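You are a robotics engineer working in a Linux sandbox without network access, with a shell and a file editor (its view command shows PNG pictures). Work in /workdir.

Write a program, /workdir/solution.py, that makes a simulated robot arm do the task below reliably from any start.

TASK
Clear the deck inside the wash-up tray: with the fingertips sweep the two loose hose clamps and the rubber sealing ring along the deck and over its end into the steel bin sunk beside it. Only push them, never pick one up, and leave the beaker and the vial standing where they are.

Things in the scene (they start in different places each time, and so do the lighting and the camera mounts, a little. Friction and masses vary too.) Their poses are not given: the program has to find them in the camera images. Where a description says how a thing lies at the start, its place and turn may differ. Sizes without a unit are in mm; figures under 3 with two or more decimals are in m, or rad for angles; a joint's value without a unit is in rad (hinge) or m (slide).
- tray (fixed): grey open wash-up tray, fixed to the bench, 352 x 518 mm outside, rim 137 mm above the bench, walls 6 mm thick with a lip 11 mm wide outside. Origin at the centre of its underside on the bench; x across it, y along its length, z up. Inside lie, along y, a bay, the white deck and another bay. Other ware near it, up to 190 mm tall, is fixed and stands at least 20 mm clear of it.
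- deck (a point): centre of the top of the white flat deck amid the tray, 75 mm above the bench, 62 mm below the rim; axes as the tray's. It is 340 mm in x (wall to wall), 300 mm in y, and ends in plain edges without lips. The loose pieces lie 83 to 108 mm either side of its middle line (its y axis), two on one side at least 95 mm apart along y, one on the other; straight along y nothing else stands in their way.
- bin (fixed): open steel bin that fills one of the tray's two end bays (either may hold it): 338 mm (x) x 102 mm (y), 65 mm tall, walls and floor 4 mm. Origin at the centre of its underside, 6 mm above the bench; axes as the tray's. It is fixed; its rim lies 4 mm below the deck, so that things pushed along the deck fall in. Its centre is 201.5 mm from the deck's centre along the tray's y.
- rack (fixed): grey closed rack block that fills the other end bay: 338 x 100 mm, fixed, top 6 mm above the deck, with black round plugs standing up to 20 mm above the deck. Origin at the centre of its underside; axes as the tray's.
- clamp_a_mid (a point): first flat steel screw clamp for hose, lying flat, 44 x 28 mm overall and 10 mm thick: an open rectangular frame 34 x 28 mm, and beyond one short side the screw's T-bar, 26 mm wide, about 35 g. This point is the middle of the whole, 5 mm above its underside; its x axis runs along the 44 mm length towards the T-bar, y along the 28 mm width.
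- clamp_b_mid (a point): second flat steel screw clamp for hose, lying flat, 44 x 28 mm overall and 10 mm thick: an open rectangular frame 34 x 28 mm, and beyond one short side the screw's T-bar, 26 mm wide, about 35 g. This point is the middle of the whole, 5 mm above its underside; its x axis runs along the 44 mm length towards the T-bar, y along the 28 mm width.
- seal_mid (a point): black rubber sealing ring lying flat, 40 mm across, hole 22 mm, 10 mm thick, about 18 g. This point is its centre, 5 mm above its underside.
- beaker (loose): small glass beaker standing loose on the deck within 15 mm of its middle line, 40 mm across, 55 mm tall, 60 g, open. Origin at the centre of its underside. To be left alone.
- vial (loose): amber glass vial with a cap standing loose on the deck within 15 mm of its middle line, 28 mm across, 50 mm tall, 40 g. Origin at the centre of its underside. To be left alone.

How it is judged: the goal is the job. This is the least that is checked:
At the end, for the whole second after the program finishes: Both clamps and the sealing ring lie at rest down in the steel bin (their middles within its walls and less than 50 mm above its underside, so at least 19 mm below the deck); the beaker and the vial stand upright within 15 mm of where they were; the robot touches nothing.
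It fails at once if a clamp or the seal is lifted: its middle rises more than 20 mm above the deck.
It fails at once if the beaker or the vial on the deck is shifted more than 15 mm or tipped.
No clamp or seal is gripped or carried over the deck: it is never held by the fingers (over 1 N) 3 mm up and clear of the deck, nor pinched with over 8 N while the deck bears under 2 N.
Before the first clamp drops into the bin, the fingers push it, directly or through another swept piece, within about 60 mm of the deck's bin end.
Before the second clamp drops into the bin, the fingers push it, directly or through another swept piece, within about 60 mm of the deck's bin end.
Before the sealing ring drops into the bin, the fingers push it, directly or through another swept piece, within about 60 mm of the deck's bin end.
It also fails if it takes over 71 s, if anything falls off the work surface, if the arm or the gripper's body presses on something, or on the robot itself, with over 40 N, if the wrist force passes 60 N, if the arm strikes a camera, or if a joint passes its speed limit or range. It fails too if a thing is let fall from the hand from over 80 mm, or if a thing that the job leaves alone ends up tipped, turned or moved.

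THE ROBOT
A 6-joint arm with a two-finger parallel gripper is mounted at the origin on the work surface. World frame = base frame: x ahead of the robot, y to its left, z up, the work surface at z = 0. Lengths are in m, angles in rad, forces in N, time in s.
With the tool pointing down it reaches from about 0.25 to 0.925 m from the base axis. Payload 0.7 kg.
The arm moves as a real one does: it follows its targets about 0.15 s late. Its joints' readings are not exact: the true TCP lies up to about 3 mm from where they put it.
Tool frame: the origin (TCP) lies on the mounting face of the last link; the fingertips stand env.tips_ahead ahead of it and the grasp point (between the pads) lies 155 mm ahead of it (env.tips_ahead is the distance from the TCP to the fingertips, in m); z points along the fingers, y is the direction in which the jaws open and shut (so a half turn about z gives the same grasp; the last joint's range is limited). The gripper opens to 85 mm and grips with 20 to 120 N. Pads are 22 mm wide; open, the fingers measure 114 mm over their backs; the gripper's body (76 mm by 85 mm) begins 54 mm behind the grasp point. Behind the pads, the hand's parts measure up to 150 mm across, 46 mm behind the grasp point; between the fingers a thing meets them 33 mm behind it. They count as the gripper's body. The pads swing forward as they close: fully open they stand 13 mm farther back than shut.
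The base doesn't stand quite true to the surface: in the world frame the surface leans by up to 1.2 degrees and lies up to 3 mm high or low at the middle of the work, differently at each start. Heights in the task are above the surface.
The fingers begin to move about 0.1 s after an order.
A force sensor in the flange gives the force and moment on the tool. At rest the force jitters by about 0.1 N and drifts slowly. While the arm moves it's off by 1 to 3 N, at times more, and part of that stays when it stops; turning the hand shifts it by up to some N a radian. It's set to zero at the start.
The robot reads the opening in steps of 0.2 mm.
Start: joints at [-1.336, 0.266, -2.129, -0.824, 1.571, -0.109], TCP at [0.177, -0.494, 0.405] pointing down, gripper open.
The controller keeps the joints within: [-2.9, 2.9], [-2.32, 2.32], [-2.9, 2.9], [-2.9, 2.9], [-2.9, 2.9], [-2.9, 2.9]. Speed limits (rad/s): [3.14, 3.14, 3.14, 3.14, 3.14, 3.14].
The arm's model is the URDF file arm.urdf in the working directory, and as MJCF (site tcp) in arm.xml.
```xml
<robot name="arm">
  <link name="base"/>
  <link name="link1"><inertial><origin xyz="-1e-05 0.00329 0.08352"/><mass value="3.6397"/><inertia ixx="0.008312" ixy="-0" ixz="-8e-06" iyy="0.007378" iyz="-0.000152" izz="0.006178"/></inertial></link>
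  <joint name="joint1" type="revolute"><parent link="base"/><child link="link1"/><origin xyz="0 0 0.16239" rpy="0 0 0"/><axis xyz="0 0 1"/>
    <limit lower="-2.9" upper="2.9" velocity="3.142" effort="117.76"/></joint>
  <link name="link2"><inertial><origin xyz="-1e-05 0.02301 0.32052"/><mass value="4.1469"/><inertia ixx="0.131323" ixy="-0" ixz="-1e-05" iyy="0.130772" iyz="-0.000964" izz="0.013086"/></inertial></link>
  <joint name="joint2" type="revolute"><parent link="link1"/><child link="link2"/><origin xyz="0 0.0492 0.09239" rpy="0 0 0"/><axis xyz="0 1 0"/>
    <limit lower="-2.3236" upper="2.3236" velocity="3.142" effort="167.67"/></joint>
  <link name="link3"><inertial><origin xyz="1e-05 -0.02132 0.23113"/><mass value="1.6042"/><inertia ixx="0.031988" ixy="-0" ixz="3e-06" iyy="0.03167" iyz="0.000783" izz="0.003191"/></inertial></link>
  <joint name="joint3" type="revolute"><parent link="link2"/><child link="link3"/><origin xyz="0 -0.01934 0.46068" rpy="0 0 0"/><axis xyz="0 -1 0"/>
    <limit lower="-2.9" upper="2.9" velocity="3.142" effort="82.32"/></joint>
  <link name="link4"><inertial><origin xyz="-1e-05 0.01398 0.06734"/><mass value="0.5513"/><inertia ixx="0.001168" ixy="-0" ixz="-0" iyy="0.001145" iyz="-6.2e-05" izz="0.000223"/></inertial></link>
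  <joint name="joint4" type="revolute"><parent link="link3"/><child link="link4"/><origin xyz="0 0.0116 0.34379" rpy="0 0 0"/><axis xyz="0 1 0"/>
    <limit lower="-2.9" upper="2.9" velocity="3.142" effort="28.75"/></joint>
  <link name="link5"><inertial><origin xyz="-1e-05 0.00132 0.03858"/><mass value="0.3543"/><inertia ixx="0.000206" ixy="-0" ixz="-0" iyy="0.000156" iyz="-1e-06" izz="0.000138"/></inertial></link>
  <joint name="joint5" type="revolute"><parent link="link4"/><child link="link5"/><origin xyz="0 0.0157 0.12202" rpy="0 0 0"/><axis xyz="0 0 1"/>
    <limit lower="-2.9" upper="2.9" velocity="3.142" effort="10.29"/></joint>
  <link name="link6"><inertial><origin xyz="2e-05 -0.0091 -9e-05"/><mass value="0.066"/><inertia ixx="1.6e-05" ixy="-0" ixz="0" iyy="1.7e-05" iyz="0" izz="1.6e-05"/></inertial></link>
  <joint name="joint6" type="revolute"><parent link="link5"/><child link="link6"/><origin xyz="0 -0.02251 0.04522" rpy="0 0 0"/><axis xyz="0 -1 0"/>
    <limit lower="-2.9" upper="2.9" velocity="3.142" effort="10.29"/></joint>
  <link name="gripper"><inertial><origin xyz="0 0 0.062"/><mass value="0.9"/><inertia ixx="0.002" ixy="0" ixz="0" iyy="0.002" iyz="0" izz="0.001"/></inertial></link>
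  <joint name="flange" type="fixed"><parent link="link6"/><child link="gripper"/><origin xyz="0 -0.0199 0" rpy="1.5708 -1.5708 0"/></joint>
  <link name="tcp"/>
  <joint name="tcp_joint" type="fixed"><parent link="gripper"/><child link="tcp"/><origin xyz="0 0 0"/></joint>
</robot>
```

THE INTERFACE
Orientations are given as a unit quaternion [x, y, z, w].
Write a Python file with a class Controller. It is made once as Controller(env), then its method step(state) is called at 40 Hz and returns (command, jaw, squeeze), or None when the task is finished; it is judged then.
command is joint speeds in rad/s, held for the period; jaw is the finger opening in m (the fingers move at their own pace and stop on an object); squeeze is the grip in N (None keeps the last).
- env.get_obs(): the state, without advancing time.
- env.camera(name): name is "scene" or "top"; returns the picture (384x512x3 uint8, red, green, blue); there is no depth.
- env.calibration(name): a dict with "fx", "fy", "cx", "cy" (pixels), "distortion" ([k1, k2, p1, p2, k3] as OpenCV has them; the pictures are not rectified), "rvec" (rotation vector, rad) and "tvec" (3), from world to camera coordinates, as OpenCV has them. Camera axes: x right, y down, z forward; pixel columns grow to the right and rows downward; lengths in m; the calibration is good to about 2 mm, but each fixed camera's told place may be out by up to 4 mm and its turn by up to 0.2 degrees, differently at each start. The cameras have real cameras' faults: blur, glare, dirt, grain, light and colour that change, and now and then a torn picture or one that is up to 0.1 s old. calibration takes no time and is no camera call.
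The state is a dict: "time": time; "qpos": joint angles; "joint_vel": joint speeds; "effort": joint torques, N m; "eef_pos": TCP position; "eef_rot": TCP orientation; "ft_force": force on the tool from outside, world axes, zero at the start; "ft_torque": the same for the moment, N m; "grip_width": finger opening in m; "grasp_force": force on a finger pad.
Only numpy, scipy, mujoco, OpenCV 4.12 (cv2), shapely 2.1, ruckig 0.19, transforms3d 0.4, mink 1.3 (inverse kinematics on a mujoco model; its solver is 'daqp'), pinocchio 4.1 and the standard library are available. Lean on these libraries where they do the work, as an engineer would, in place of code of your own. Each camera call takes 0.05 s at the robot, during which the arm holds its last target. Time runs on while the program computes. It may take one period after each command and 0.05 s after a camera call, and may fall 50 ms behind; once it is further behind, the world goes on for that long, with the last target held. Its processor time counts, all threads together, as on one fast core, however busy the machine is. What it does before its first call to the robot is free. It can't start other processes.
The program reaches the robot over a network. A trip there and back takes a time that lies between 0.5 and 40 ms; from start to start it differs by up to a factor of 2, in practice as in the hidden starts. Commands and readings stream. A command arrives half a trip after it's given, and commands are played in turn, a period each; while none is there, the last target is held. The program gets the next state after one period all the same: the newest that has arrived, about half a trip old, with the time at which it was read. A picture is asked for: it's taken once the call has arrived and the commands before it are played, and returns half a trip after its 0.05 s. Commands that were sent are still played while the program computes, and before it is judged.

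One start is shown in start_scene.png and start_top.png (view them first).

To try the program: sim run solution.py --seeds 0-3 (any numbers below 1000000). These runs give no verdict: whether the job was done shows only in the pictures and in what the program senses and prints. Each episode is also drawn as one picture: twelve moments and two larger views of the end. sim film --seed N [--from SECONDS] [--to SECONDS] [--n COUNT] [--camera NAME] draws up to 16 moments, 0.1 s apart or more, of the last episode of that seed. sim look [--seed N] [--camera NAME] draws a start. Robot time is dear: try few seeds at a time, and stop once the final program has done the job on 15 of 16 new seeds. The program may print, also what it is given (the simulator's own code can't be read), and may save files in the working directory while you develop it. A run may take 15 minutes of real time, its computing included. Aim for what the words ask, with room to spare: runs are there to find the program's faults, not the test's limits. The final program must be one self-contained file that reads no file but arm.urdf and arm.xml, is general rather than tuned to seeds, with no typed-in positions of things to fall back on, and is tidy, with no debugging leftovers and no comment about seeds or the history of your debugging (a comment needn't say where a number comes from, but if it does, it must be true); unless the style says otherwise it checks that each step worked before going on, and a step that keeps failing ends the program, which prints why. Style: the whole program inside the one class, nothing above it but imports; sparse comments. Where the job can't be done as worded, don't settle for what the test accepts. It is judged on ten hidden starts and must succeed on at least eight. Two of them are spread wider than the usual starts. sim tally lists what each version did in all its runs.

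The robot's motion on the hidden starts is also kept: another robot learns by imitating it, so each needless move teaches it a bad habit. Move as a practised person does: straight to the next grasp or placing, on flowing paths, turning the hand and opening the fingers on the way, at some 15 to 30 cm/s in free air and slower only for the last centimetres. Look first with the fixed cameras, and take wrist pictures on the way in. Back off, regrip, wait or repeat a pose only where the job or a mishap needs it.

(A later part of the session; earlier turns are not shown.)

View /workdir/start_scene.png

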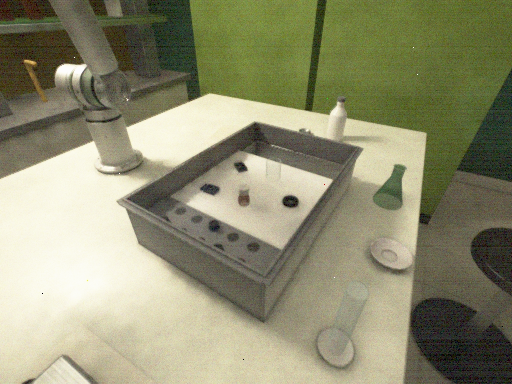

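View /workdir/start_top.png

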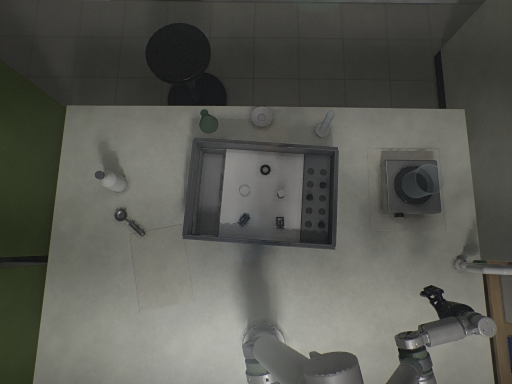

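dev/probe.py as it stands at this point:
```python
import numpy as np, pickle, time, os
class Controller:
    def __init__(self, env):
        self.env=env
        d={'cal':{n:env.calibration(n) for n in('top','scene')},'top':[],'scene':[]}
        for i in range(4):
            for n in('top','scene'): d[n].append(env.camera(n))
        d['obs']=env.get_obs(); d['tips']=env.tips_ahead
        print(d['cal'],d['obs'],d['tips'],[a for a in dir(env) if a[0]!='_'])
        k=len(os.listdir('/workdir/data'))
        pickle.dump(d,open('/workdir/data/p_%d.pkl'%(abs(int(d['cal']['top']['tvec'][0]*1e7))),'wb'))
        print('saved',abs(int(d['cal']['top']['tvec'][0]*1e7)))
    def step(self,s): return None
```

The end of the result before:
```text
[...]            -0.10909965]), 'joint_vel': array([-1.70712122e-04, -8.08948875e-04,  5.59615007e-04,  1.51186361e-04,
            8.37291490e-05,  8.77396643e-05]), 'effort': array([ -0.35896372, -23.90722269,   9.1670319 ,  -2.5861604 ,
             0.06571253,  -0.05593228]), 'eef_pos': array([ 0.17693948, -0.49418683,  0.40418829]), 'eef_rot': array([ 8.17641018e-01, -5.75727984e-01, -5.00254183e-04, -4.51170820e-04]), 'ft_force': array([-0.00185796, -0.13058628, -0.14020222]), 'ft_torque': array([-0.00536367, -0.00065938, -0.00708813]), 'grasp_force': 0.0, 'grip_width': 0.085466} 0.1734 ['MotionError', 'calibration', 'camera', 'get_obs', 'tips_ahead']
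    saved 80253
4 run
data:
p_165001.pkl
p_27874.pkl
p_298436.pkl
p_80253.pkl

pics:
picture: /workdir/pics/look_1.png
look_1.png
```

```bash
cd /workdir; mv data/p_27874.pkl data/s0.pkl; mv data/p_165001.pkl data/s1.pkl; mv data/p_298436.pkl data/s2.pkl; mv data/p_80253.pkl data/s3.pkl
cat > dev/view.py <<'E'
import pickle,cv2,numpy as np,sys
rows=[]
for s in sys.argv[1:]:
    d=pickle.load(open(f'data/s{s}.pkl','rb'))
    rows.append(np.hstack([d['top'][0],d['scene'][0],d['top'][2]]))
    for n in d['cal']:
        c=d['cal'][n];R=cv2.Rodrigues(c['rvec'])[0];print(n,-R.T@c['tvec'])
cv2.imwrite('pics/v.png',np.vstack(rows)[...,::-1])
E
python dev/view.py 0 1 2 3
```

View /workdir/pics/v.png

View /workdir/pics/look_1.png

```text
top [ 0.34567163 -0.01097242  1.21485055]
scene [ 0.84696906 -0.50104687  0.48979819]
top [0.36690605 0.02378309 1.19883614]
scene [ 0.83825139 -0.47485769  0.49098544]
top [ 0.33893237 -0.02179858  1.19307858]
scene [ 0.81824417 -0.47768095  0.48301959]
top [ 0.34796964 -0.01592186  1.22173534]
scene [ 0.82659648 -0.47441564  0.49030964]
```

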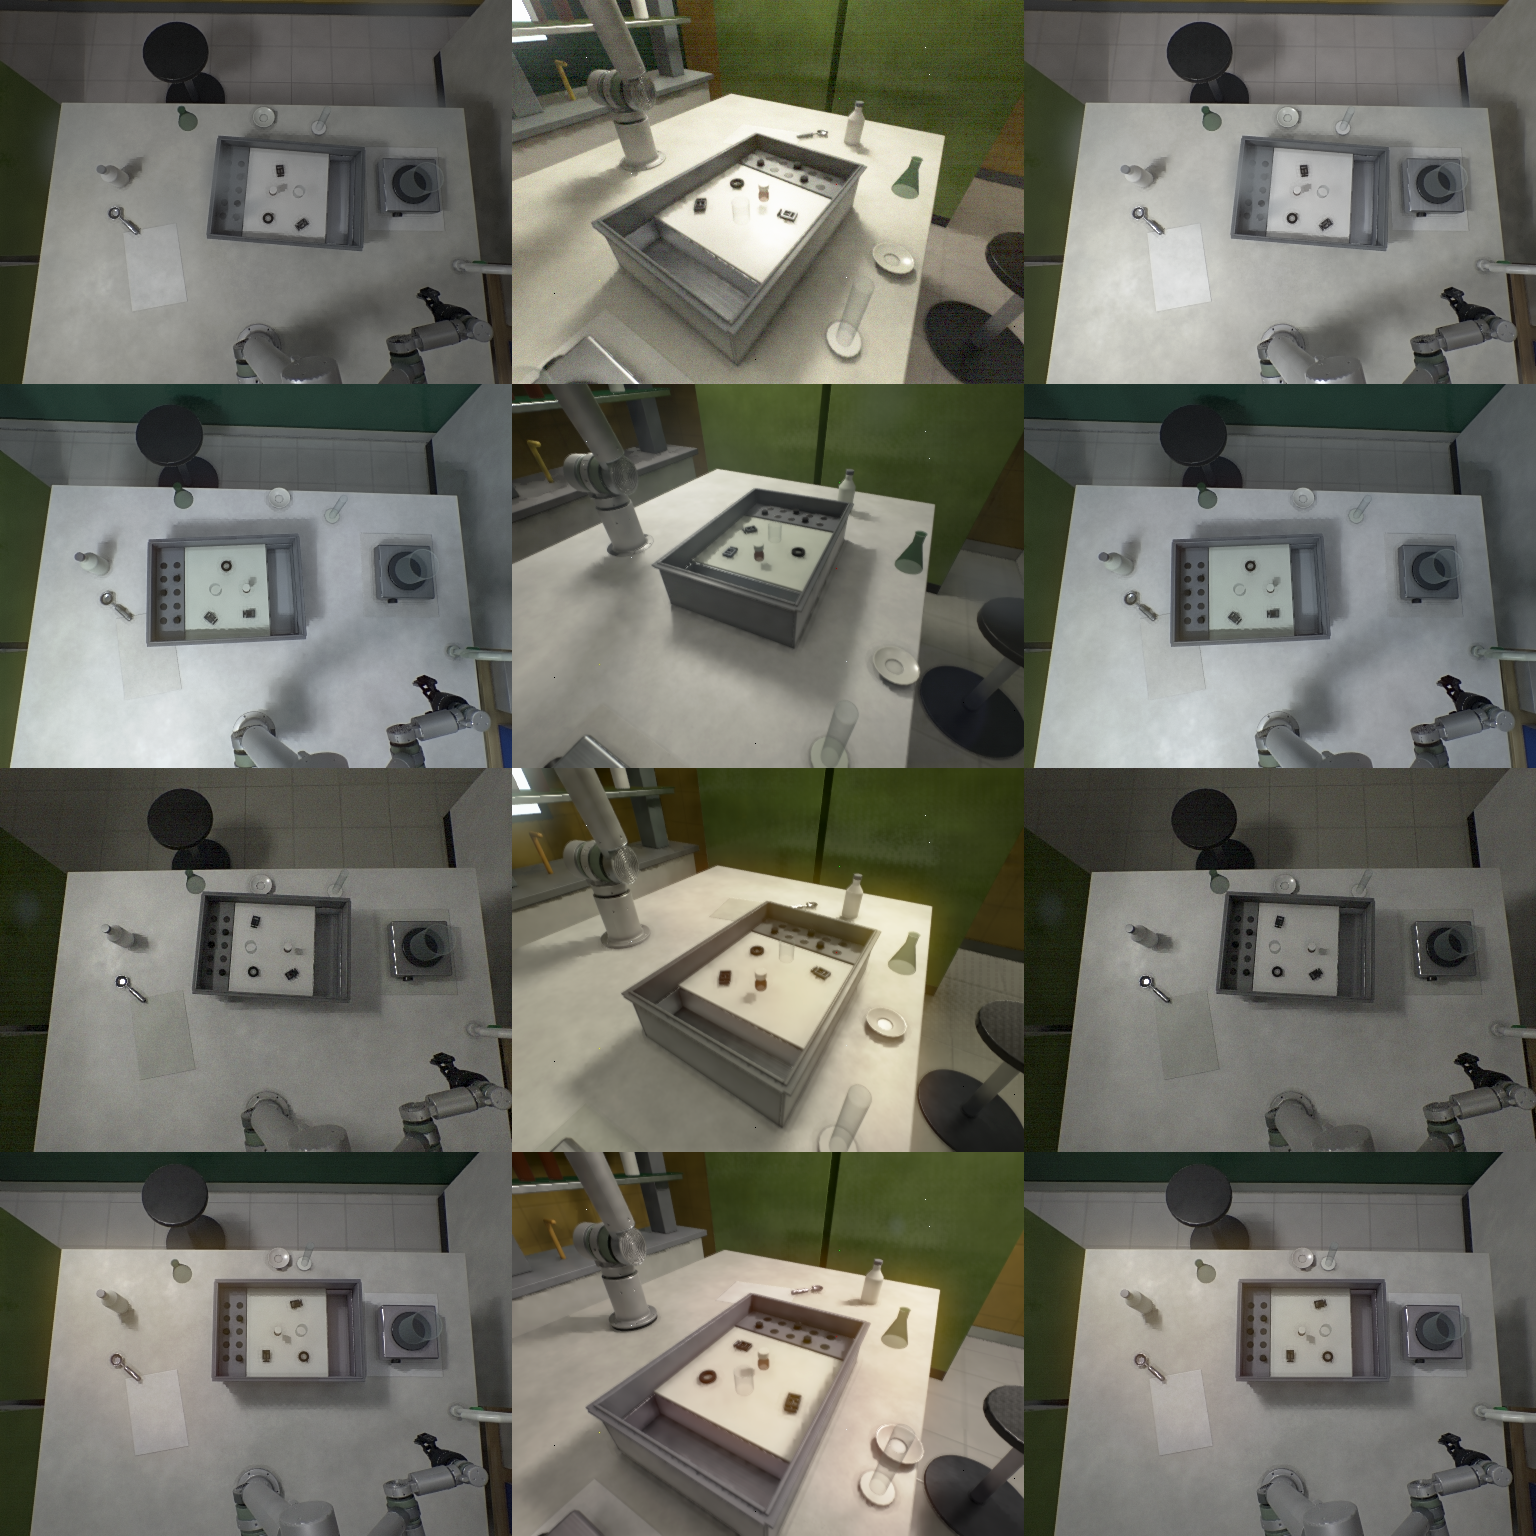

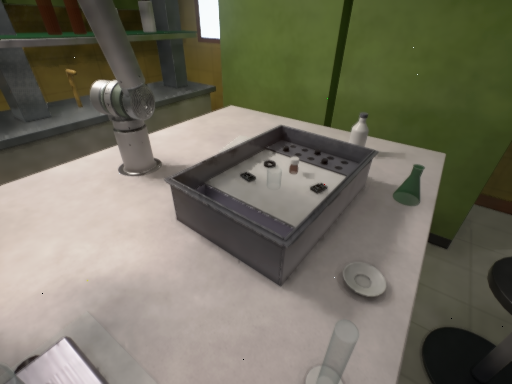

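```bash
cd /workdir; sed -i "s/^        print(d\['cal'\].*//" dev/probe.py; sim run dev/probe.py --seeds 4-11 > /tmp/o.txt; python - <<'E'
import re,os
t=open('/tmp/o.txt').read()
for s,k in zip(re.findall(r'seed (\d+):',t),re.findall(r'saved (\d+)',t)): os.rename(f'data/p_{k}.pkl',f'data/s{s}.pkl')
import pickle,cv2,numpy as np
ims=[]
for s in range(4,12):
    d=pickle.load(open(f'data/s{s}.pkl','rb')); ims.append(np.hstack([d['top'][0],d['scene'][0]]))
cv2.imwrite('pics/v.png',np.vstack([np.hstack(ims[i:i+2]) for i in range(0,8,2)])[...,::-1])
E
```

View /workdir/pics/v.png

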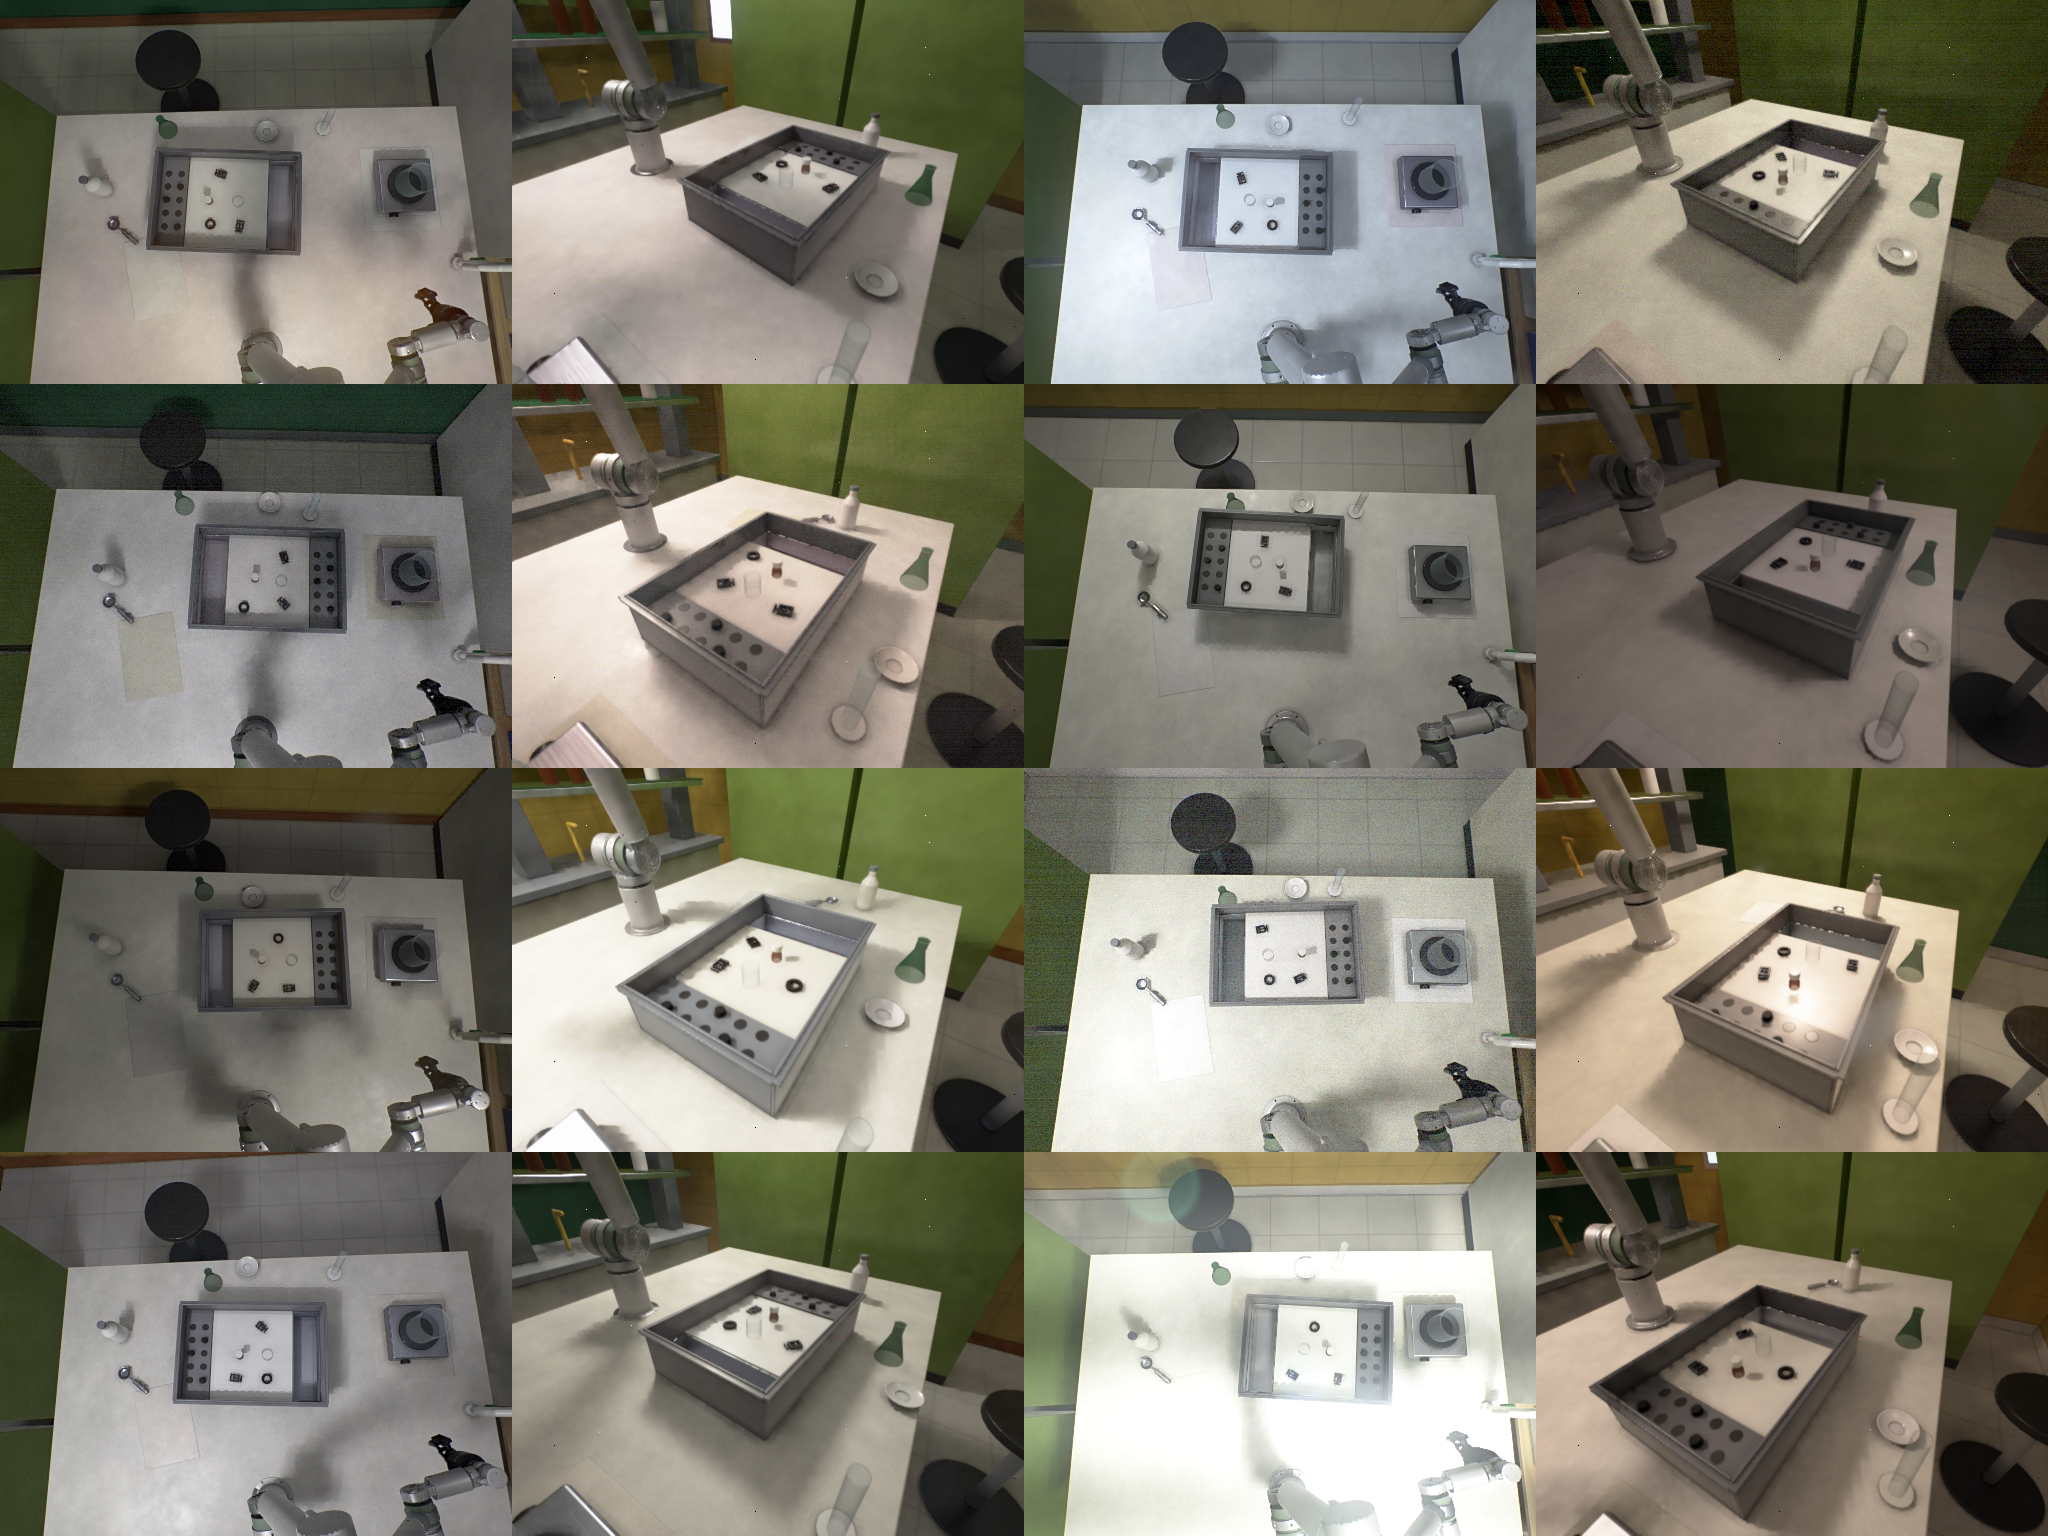

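```bash
cd /workdir; python - <<'E'
import pickle,cv2,numpy as np
rows=[]
for s,(tx,ty),(sx,sy) in((8,(185,125),(95,115)),(1,(135,135),(115,60))):
    d=pickle.load(open(f'data/s{s}.pkl','rb'))
    t=np.mean(d['top'],0)[ty:ty+135,tx:tx+180]; c=np.mean(d['scene'],0)[sy:sy+240,sx:sx+280]
    t=np.clip(t*230/np.percentile(t,99),0,255)
    rows.append(np.hstack([cv2.resize(t,(960,720),interpolation=cv2.INTER_CUBIC),cv2.resize(c,(840,720),interpolation=cv2.INTER_CUBIC)]))
cv2.imwrite('pics/v.png',np.clip(np.vstack(rows),0,255).astype('uint8')[...,::-1])
E
```

View /workdir/pics/v.png

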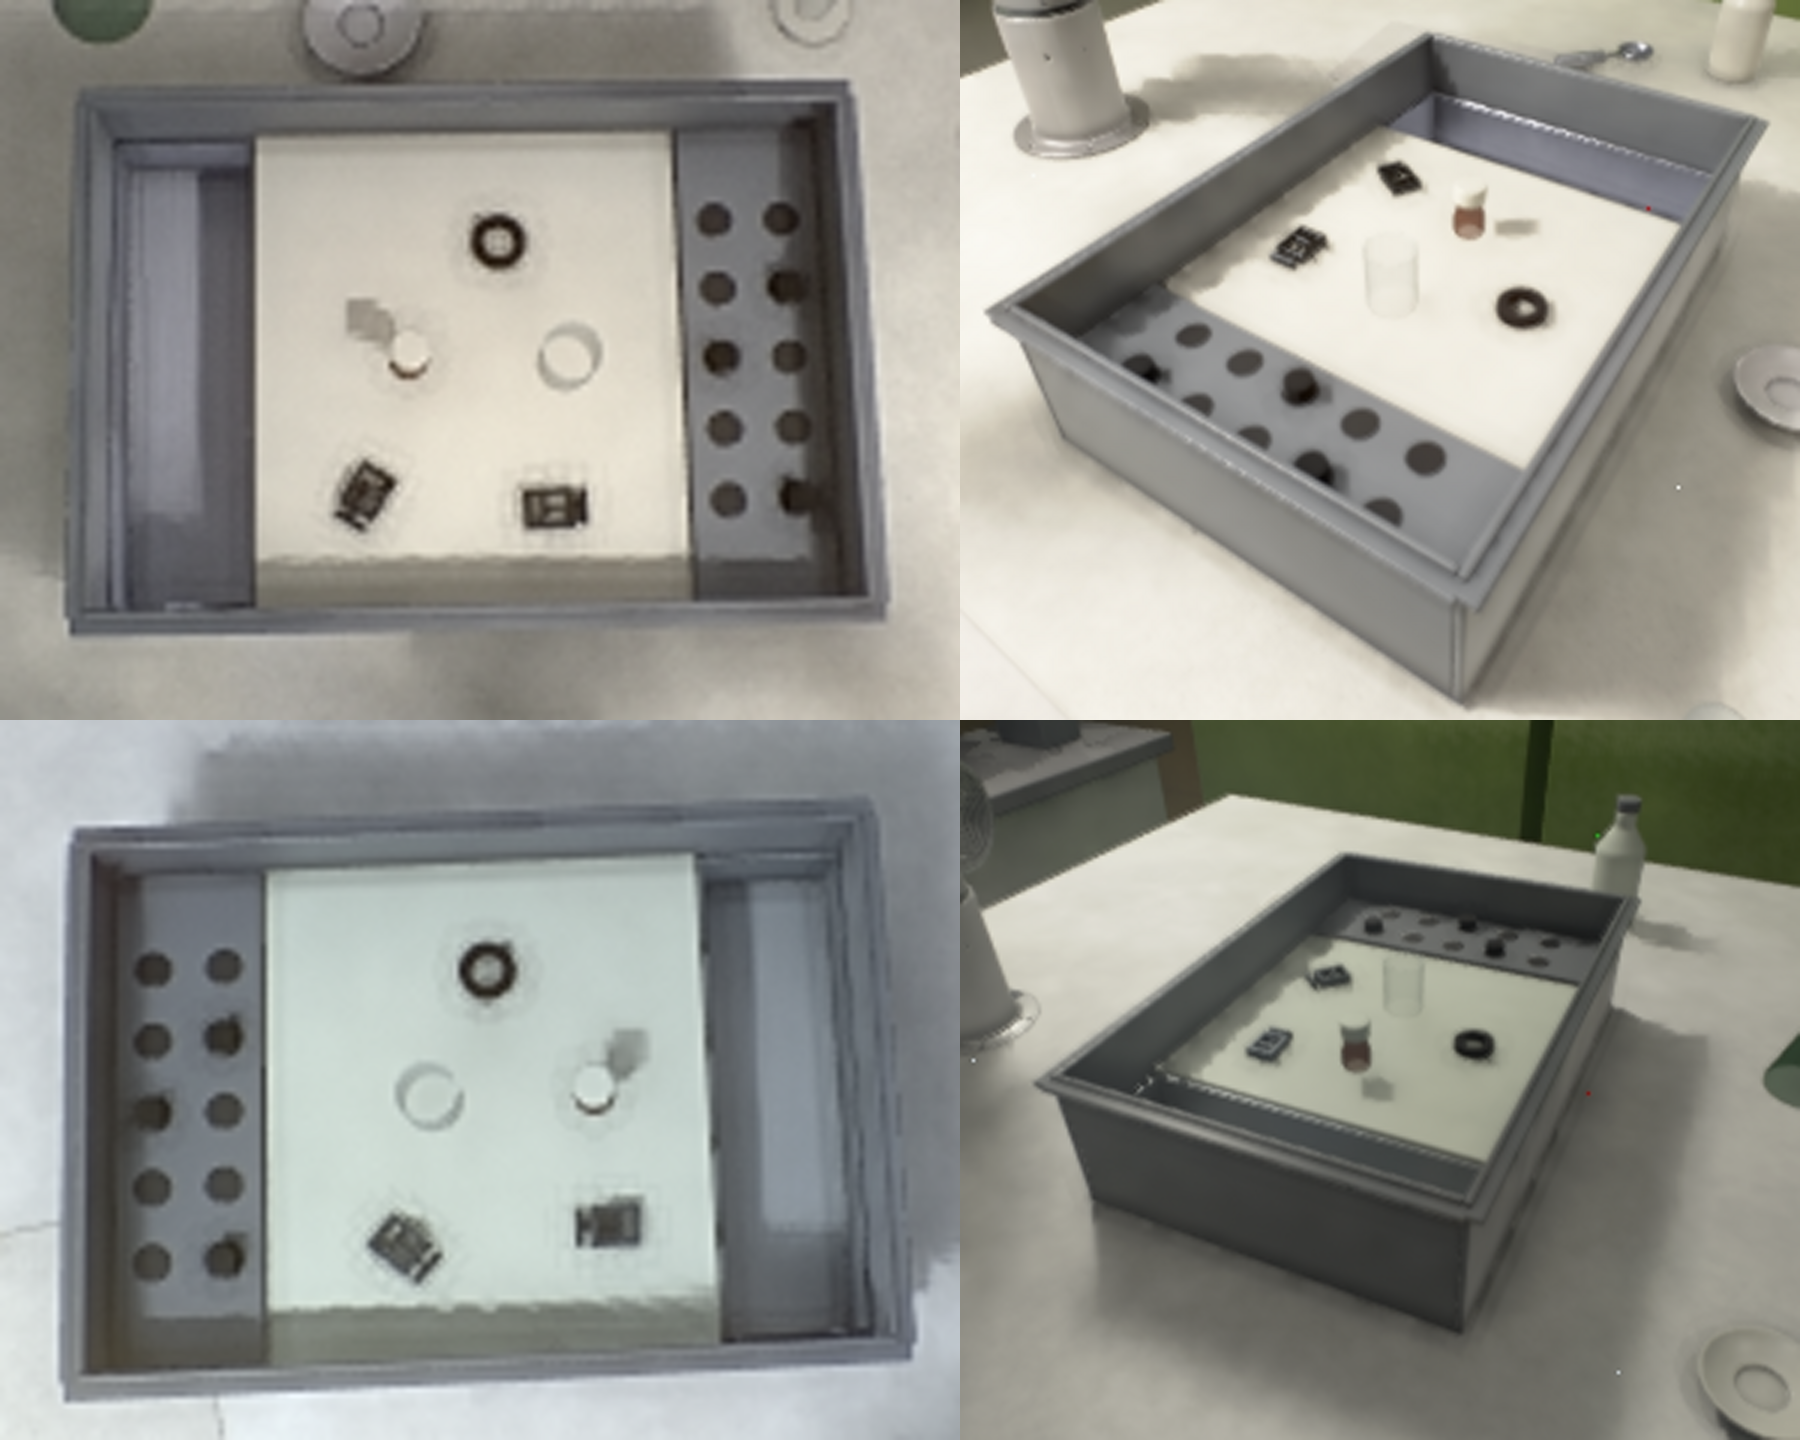

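```bash
cd /workdir; cat > dev/vis.py <<'E'
import cv2, numpy as np
from scipy.ndimage import map_coordinates, gaussian_filter1d
from scipy.optimize import least_squares
from scipy.spatial.transform import Rotation

class V:
    CAMERAS=("top","scene")
    # Tray frame: origin at the centre of the deck's top, +y towards the bin.
    DECK_Z, HALF_X, HALF_Y, RIM = 0.075, 0.170, 0.150, 0.062
    LIP_X, LIP_Y, BAY_END = 0.187, 0.270, 0.253
    def __init__(self, env):
        self.env=env
        self.K,self.maps,self.told={}, {}, {}
        for name in self.CAMERAS:
            c=env.calibration(name)
            K=np.array([[c["fx"],0,c["cx"]],[0,c["fy"],c["cy"]],[0,0,1.]])
            self.K[name]=K
            self.maps[name]=cv2.initUndistortRectifyMap(K,np.asarray(c["distortion"],float),None,K,(512,384),cv2.CV_32FC1)
            self.told[name]=self.pose(c["tvec"],c["rvec"])
    @staticmethod
    def pose(shift, turn):
        T=np.eye(4); T[:3,:3]=cv2.Rodrigues(np.array(turn,float))[0]; T[:3,3]=shift
        return T
    def picture(self,name,count):
        frames=[cv2.cvtColor(self.env.camera(name),cv2.COLOR_RGB2GRAY).astype(np.float32) for _ in range(count)]
        grey=np.median([f*(128/max(f.mean(),1.0)) for f in frames],axis=0).astype(np.float32)
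        return np.maximum(cv2.remap(grey,*self.maps[name],cv2.INTER_CUBIC,borderMode=cv2.BORDER_REPLICATE),1)
    def project(self,name,view,points):
        p=(points@view[:3,:3].T+view[:3,3])@self.K[name].T
        return p[...,:2]/p[...,2:]
    def plan_view(self,image,name,view,z,half,cell):
        """Resample the plane at height z; columns run along x, rows along y, centred on the origin."""
        nx,ny=(int(round(h/cell)) for h in half)
        grid=np.array([[cell,0,-nx*cell],[0,cell,-ny*cell],[0,0,z],[0,0,1]])
        return cv2.warpPerspective(image,self.K[name]@view[:3]@grid,(2*nx+1,2*ny+1),flags=cv2.INTER_LINEAR|cv2.WARP_INVERSE_MAP,borderMode=cv2.BORDER_REPLICATE)
    def search_tray(self,image):
        cell,reach=0.006,0.6
        level=np.log(cv2.GaussianBlur(image,(0,0),0.8))
        eye=np.linalg.inv(self.told["top"])
        below=eye[:3,3]+eye[:3,2]*(self.DECK_Z-eye[2,3])/eye[2,2]
        def mean(plane,hx,hy):
            size=(2*round(hx/cell)+1,2*round(hy/cell)+1)
            return cv2.boxFilter(plane,-1,size,normalize=False),size[0]*size[1]
        def band(plane,outer,inner):
            (a,n),(b,m)=mean(plane,*outer),mean(plane,*inner)
            return (a-b)/(n-m)
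        best=(-np.inf,None)
        for yaw in np.radians(np.arange(-90,90,3)):
            frame=self.pose(below,[0,0,yaw])
            deck,rim=(self.plan_view(level,"top",self.told["top"]@frame,z,(reach,reach),cell) for z in (0,self.RIM))
            ends=band(deck,(.15,.144),(.15,.12))-band(deck,(.15,.18),(.15,.156))
            outline=band(rim,(.204,.288),(.186,.27))-band(rim,(.18,.264),(.168,.252))
            score=ends+outline+2*np.minimum(ends,outline)
            _,peak,_,at=cv2.minMaxLoc(score)
            if peak>best[0]: best=peak,frame@self.pose([*(np.array(at)*cell-reach),0],[0,0,0])
        self.peak=best[0]
        return best[1]
    def over_rim(self,eye,points):
        """Where the lines of sight to the points cross the plane of the rim."""
        return points+(eye-points)*(self.RIM-points[...,2:])/(eye[2]-points[...,2:])
    def in_sight(self,eye,points,margin):
        at=np.abs(self.over_rim(eye,points))
        return (at[...,0]<self.HALF_X-margin)&(at[...,1]<self.BAY_END-margin)
    def outline(self,view):
        """Points on the tray's edges seen from a camera, with each edge's direction and its bright side."""
        eye=np.linalg.inv(view)[:3,3]
        ex,ey,ez=np.eye(3)
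        t=np.linspace(-1,1,24)[:,None]
        edges=[]
        for s in(-1,1):
            for out,along,lip,length,wall in((s*ex,ey,self.LIP_X,.25,.176),(s*ey,ex,self.LIP_Y,.17,.259)):
                if eye@out<lip+0.08*eye[2]:
                    edges.append((out*lip+ez*self.RIM+t*length*along,along,out,'lip'))
                else:
                    edges.append((out*wall-ez*self.DECK_Z+t*(length-.01)*along,along,out,'foot'))
            end=s*self.HALF_Y*ey+t*.155*ex
            if s<0 and eye[1]<-self.HALF_Y: end=end+[0,-.0015,.006]
            edges.append((end[self.in_sight(eye,end,.012)],ex,-s*ey,'end'))
            side=s*self.HALF_X*ex+t*.135*ey
            if s*eye[0]>self.HALF_X:
                side=side-s*ex*self.RIM*(s*eye[0]-self.HALF_X)/(eye[2]-self.RIM)
                edges.append((self.over_rim(eye,side),ey,-s*ex,'occ'))
            else: edges.append((side[self.in_sight(eye,side*[0,1,1],.012)],ey,-s*ex,'side'))
        self.lab=np.concatenate([[e[3]+str(np.round(e[2][:2]).astype(int))]*len(e[0]) for e in edges])
        return [np.concatenate([np.broadcast_to(e[k],e[0].shape) for e in edges]) for k in range(3)]
    def match_edges(self,image,name,view,span):
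        points,along,bright=self.outline(view)
        at=self.project(name,view,points)
        normal=(self.project(name,view,points+1e-3*along)-at)[:,::-1]*[1,-1]
        side=np.sign(np.sum(normal*(self.project(name,view,points+1e-3*bright)-at),axis=1,keepdims=True))
        normal*=side/np.linalg.norm(normal,axis=1,keepdims=True)
        tangent=normal[:,::-1]*[1,-1]
        steps=np.arange(-span-1.5,span+1.51,0.25)
        uv=at[:,None,None]+normal[:,None,None]*steps[:,None,None]+tangent[:,None,None]*np.arange(-2,3)[:,None]
        profile=cv2.remap(image,uv.reshape(len(at),-1,2).astype(np.float32),None,cv2.INTER_CUBIC).reshape(uv.shape[:3]).mean(2)
        slope=gaussian_filter1d(profile,2.5,order=1,axis=1)[:,6:-6]*4/np.maximum(profile.mean(1,keepdims=True),1)
        k=slope.argmax(1); rows=np.arange(len(k))
        ok=(k>0)&(k<slope.shape[1]-1)&(slope[rows,k]>0.04)
        k=np.clip(k,1,slope.shape[1]-2)
        a,b,c=(slope[rows,k+d] for d in(-1,0,1))
        offset=steps[k+6]+0.125*(a-c)/np.minimum(a-2*b+c,-1e-9)
        self.labs[name]=self.lab[ok]
        return points[ok],normal[ok],(np.sum(at*normal,1)+offset)[ok],ok.mean()
    def fit_tray(self,images,start,spans):
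        """Fit the tray's pose and each camera's small mounting error to the edges in both pictures."""
        self.labs={}
        def unpack(x):
            tray=start@self.pose(x[:3],x[3:6])
            return tray,{n:self.pose(e[:3],e[3:6])@self.told[n]@tray for n,e in zip(self.CAMERAS,x[6:].reshape(2,7))}
        def misfit(x):
            views=unpack(x)[1]
            return [np.sum(self.project(n,views[n],p)*normal,1)+bloom-found for n,(p,normal,found,_),bloom in zip(self.CAMERAS,matches,x[12::7])]
        def residuals(x):
            tray=unpack(x)[0]
            edge=np.concatenate(misfit(x))/0.5
            return np.r_[edge/(1+edge**2)**0.25*0.5,x[6:]/spread,(tray[2,3]-self.DECK_Z)/0.003,tray[:2,2]/0.012]
        spread=np.tile([.0022]*3+[.0018]*3+[.4],2)
        x=np.zeros(20)
        for span in spans:
            views=unpack(x)[1]
            matches=[self.match_edges(images[n],n,views[n],span) for n in self.CAMERAS]
            x=least_squares(residuals,x,x_scale=np.r_[[.003]*6,spread],ftol=1e-3,max_nfev=12).x
        self.x=x; self.mis=misfit(x); self.matches=matches
        quality=[np.mean(np.abs(m)<1)*match[3] for m,match in zip(misfit(x),matches)]
        return *unpack(x),quality
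    def darkness(self,image,name,view,z,half,width):
        plane=cv2.GaussianBlur(self.plan_view(image,name,view,z,half,0.002),(0,0),1.0)
        size=round(width/0.002)|1
        return 1-plane/cv2.morphologyEx(plane,cv2.MORPH_CLOSE,np.ones((size,size),np.uint8))
    def plugs(self,images,views):
        """Evidence of round dark spots in the -y bay and the +y bay."""
        total=np.zeros(2)
        for n in self.CAMERAS:
            for i,s in enumerate((-1,1)):
                view=views[n]@self.pose([0,s*.2015,0],[0,0,0])
                plane=np.log(cv2.GaussianBlur(self.plan_view(images[n],n,view,.006,(.16,.07),.002),(0,0),2.0))
                ring=[np.roll(plane,(round(9*np.sin(a)),round(9*np.cos(a))),(0,1)) for a in np.arange(8)*np.pi/4]
                spot=np.maximum(np.min(ring,0)-plane,0)[18:-18,9:-9]
                total[i]+=spot.mean()*100
                self.dbg.append(round(float(spot.mean()*100),2))
        return total
    def survey(self):
        images={n:self.picture(n,3) for n in self.CAMERAS}
        tray=self.search_tray(images["top"])
        tray,views,_=self.fit_tray(images,tray,(6,3))
        self.dbg=[]
        rack,other=self.plugs(images,views)
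        if other>rack: tray=tray@self.pose([0,0,0],[0,0,np.pi])
        self.tray,self.views,self.q=self.fit_tray(images,tray,(4,2,1.5))
        self.images=images
E
cat > dev/fake.py <<'E'
import pickle
class Env:
    def __init__(s,f):
        s.d=pickle.load(open(f,'rb')); s.i={'top':0,'scene':0}; s.tips_ahead=0.1734
    def calibration(s,n): return s.d['cal'][n]
    def camera(s,n):
        s.i[n]+=1; return s.d[n][(s.i[n]-1)%len(s.d[n])]
    def get_obs(s): return s.d['obs']
E
cat > dev/t1.py <<'E'
import sys,time; sys.path.insert(0,'dev')
from vis import *; from fake import Env
cv2.setNumThreads(1)
np.set_printoptions(precision=2,suppress=True,linewidth=200)
from collections import defaultdict
R=defaultdict(list); tiles=[]
for s in range(12):
    v=V(Env(f'data/s{s}.pkl')); t=time.time(); v.survey(); t=time.time()-t
    T=v.tray
    print(s,'%.2fs pk %.2f'%(t,v.peak),T[:3,3]*1e3,'yaw %.1f'%np.degrees(np.arctan2(T[1,0],T[0,0])),'tilt',np.degrees(T[:2,2]),np.array(v.q),v.dbg,'\n     ',v.x[6:12]*1e3,v.x[13:19]*1e3,v.x[12::7])
    for n,m in zip(v.CAMERAS,v.mis):
        for l in set(v.labs[n]): R[n,l,T[0,0]>0].append(np.median(m[v.labs[n]==l]))
    tiles.append(np.hstack([v.plan_view(v.images[n],n,v.views[n],.005,(.19,.27),.002) for n in v.CAMERAS]))
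for k in sorted(R): print(k,np.array(R[k]))
cv2.imwrite('pics/v.png',np.vstack([np.hstack([t*240/np.percentile(t,98) for t in tiles[i:i+4]]) for i in(0,4,8)]))
E
python dev/t1.py
```

View /workdir/pics/v.png

```text
0 0.22s pk 1.71 [556.2  -98.35  75.54] yaw 176.0 tilt [-0.16  0.64] [0.97 0.68] [0.05, 0.45, 0.2, 1.26] 
      [-0.71  1.85  1.41 -1.56 -0.87  0.66] [ 0.99 -0.79 -2.32 -0.31 -0.11 -0.19] [-0.02  0.13]
1 0.19s pk 1.83 [515.06 110.49  72.13] yaw -176.5 tilt [0.54 0.57] [0.85 0.83] [0.03, 2.0, 0.11, 1.42] 
      [-1.55  2.08  2.22 -1.94 -1.09 -0.27] [ 0.78  0.46 -2.29 -0.46  0.58  0.1 ] [-0.01 -0.26]
2 0.18s pk 2.29 [594.63 -20.38  73.96] yaw 176.6 tilt [-0.46 -0.25] [0.93 0.82] [0.05, 4.1, 0.25, 1.33] 
      [ 0.   -0.76  1.83  0.25 -0.25 -0.04] [-0.96 -1.17 -0.28  0.21 -0.16 -0.24] [-0.15 -0.36]
3 0.20s pk 1.75 [ 582.27 -101.65   71.48] yaw -179.6 tilt [-1.63  1.  ] [0.85 0.47] [0.18, 2.21, 0.28, 2.07] 
      [ 0.85 -2.27  0.38  1.42  0.44 -0.49] [-1.62  0.38  2.59 -0.99  0.05 -0.17] [0.02 0.44]
4 0.17s pk 2.07 [547.42 115.9   73.86] yaw 176.5 tilt [0.71 0.64] [0.96 0.93] [0.04, 3.11, 0.1, 2.55] 
      [ 0.1   0.47  3.46 -0.75  0.31  0.11] [-0.03 -2.47 -1.46  0.96 -0.08 -0.17] [-0.01 -0.38]
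5 0.18s pk 2.00 [519.45  86.49  72.7 ] yaw -1.8 tilt [-0.22 -0.34] [0.91 0.85] [2.85, 0.04, 1.55, 0.13] 
      [-0.74  0.83  2.69 -0.81 -0.42  0.03] [-0.08 -0.79 -1.58  0.4   0.08 -0.3 ] [-0.04 -0.51]
6 0.20s pk 2.08 [563.7  -37.7   75.56] yaw -1.0 tilt [0.37 0.29] [0.88 0.78] [4.42, 0.0, 2.04, 0.02] 
      [-1.01  0.7   2.92 -0.82 -0.97  0.07] [-0.4  -2.13 -2.7   0.62 -0.21  0.  ] [-0.11 -0.46]
7 0.20s pk 2.09 [606.99  80.45  75.49] yaw 177.7 tilt [-0.9  -0.42] [0.94 0.94] [0.13, 2.62, 0.23, 2.01] 
      [ 0.7   0.83  0.41 -0.5   0.52 -0.66] [ 0.94 -0.88 -0.26  0.58  1.15  0.13] [-0.09 -0.32]
8 0.19s pk 1.78 [1143.29  216.5    74.1 ] yaw -89.8 tilt [ 0.05 -0.07] [0.15 0.04] [0.54, 0.01, 0.13, 0.02] 
      [-0.16  1.15  0.43 -1.14 -0.08 -0.15] [ 0.81  0.32 -0.64 -0.13  0.52  0.05] [-0.08  0.09]
9 0.20s pk 1.72 [592.53  13.3   67.41] yaw 2.0 tilt [-0.29  0.15] [0.81 0.72] [3.3, 0.15, 1.37, 0.01] 
      [ 1.34 -1.55  0.56  0.86  1.03 -0.16] [-0.78  1.97  3.76 -1.05 -0.09 -0.14] [-0.17  0.16]
10 0.20s pk 1.82 [532.16  58.7   74.97] yaw 177.0 tilt [0.6  0.37] [0.84 0.78] [0.06, 2.37, 0.05, 1.36] 
      [-0.17  2.43  2.14 -2.27 -0.2  -0.26] [ 1.58 -1.27 -2.51  0.42  1.01  0.16] [ 0.01 -0.28]
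11 0.17s pk 1.23 [517.33 -99.99  69.87] yaw -3.7 tilt [-0.56  0.78] [0.89 0.91] [1.03, 0.02, 4.46, 0.03] 
      [-1.1   1.42  3.51 -1.41 -1.29  0.48] [ 0.22  0.13 -1.67 -0.83 -0.11 -0.41] [-0.09 -0.4 ]
('scene', np.str_('end[ 0 -1]'), np.False_) [-0.12 -0.5  -0.2  -0.03 -0.39 -0.15 -0.35]
('scene', np.str_('end[ 0 -1]'), np.True_) [0.6  0.42 0.28]
('scene', np.str_('end[0 1]'), np.False_) [2.25 0.44 0.48 2.51 0.29 0.48 0.59]
('scene', np.str_('end[0 1]'), np.True_) [-0.14 -0.12 -0.39 -0.83 -0.08]
('scene', np.str_('foot[ 0 -1]'), np.True_) [-0.13 -0.38 -0.19 -0.14]
('scene', np.str_('foot[-1  0]'), np.False_) [-0.23 -1.22 -0.23 -1.46 -0.27 -0.34 -1.65]
('scene', np.str_('foot[0 1]'), np.False_) [-0.45 -0.29 -0.15 -0.14 -0.22 -0.13 -0.21]
('scene', np.str_('foot[1 0]'), np.True_) [-1.43 -1.62 -1.05]
('scene', np.str_('lip[ 0 -1]'), np.False_) [ 0.15  0.47  0.58 -0.08  0.19  0.31  0.18]
('scene', np.str_('lip[ 0 -1]'), np.True_) [0.81]
('scene', np.str_('lip[-1  0]'), np.True_) [ 0.23  0.22 -0.66  0.5   0.31]
('scene', np.str_('lip[0 1]'), np.True_) [ 0.25  0.42 -0.05  0.32]
('scene', np.str_('lip[1 0]'), np.False_) [0.32 0.47 0.32 0.98 0.22 0.2  0.84]
('scene', np.str_('lip[1 0]'), np.True_) [0.5]
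('scene', np.str_('occ[-1  0]'), np.True_) [-0.25 -0.2   0.16 -0.14 -0.24]
('scene', np.str_('occ[1 0]'), np.False_) [-0.12 -0.14 -0.18 -0.54 -0.18 -0.28 -0.26]
('scene', np.str_('side[-1  0]'), np.False_) [ 1.28  0.31  0.04 -0.29  0.31  0.15  0.33]
('scene', np.str_('side[1 0]'), np.True_) [ 0.15  0.26 -0.61 -0.08  0.3 ]
('top', np.str_('end[ 0 -1]'), np.False_) [-0.09 -0.11 -0.05 -0.1  -0.07 -0.05 -0.03]
('top', np.str_('end[ 0 -1]'), np.True_) [ 0.15 -0.09  0.01  0.31 -0.12]
('top', np.str_('end[0 1]'), np.False_) [ 0.07  0.1   0.06  0.16 -0.03  0.03  0.17]
('top', np.str_('end[0 1]'), np.True_) [-0.22 -0.22  0.12 -0.17 -0.02]
('top', np.str_('foot[ 0 -1]'), np.True_) [-0.12]
('top', np.str_('lip[ 0 -1]'), np.False_) [0.1  0.06 0.12 0.13 0.07 0.07 0.16]
('top', np.str_('lip[ 0 -1]'), np.True_) [-0.08  0.05 -0.52  0.18]
('top', np.str_('lip[-1  0]'), np.False_) [0.03 0.12 0.16 0.2  0.22 0.15 0.05]
('top', np.str_('lip[-1  0]'), np.True_) [0.07 0.24 0.13 0.22 0.22]
('top', np.str_('lip[0 1]'), np.False_) [-0.08 -0.11  0.08 -0.93  0.07  0.08 -0.24]
('top', np.str_('lip[0 1]'), np.True_) [0.3  0.09 0.21 0.03]
('top', np.str_('lip[1 0]'), np.False_) [-0.03  0.22 -0.43  0.04  0.19 -0.29  0.07]
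('top', np.str_('lip[1 0]'), np.True_) [ 0.08 -0.01 -0.32 -0.  ]
('top', np.str_('occ[-1  0]'), np.False_) [-0.3  -0.24 -0.23 -0.34 -0.08 -0.67]
('top', np.str_('occ[1 0]'), np.True_) [1.25 0.59]
('top', np.str_('side[-1  0]'), np.False_) [-0.91]
('top', np.str_('side[-1  0]'), np.True_) [-0.14 -0.11 -0.18 -0.3 ]
('top', np.str_('side[1 0]'), np.False_) [-0.04 -0.22  0.03  0.02 -0.2   0.12 -0.27]
('top', np.str_('side[1 0]'), np.True_) [-0.43  0.02 -0.12]
[ WARN:0@2.736] global loadsave.cpp:1063 imwrite_ Unsupported depth image for selected encoder is fallbacked to CV_8U.
```

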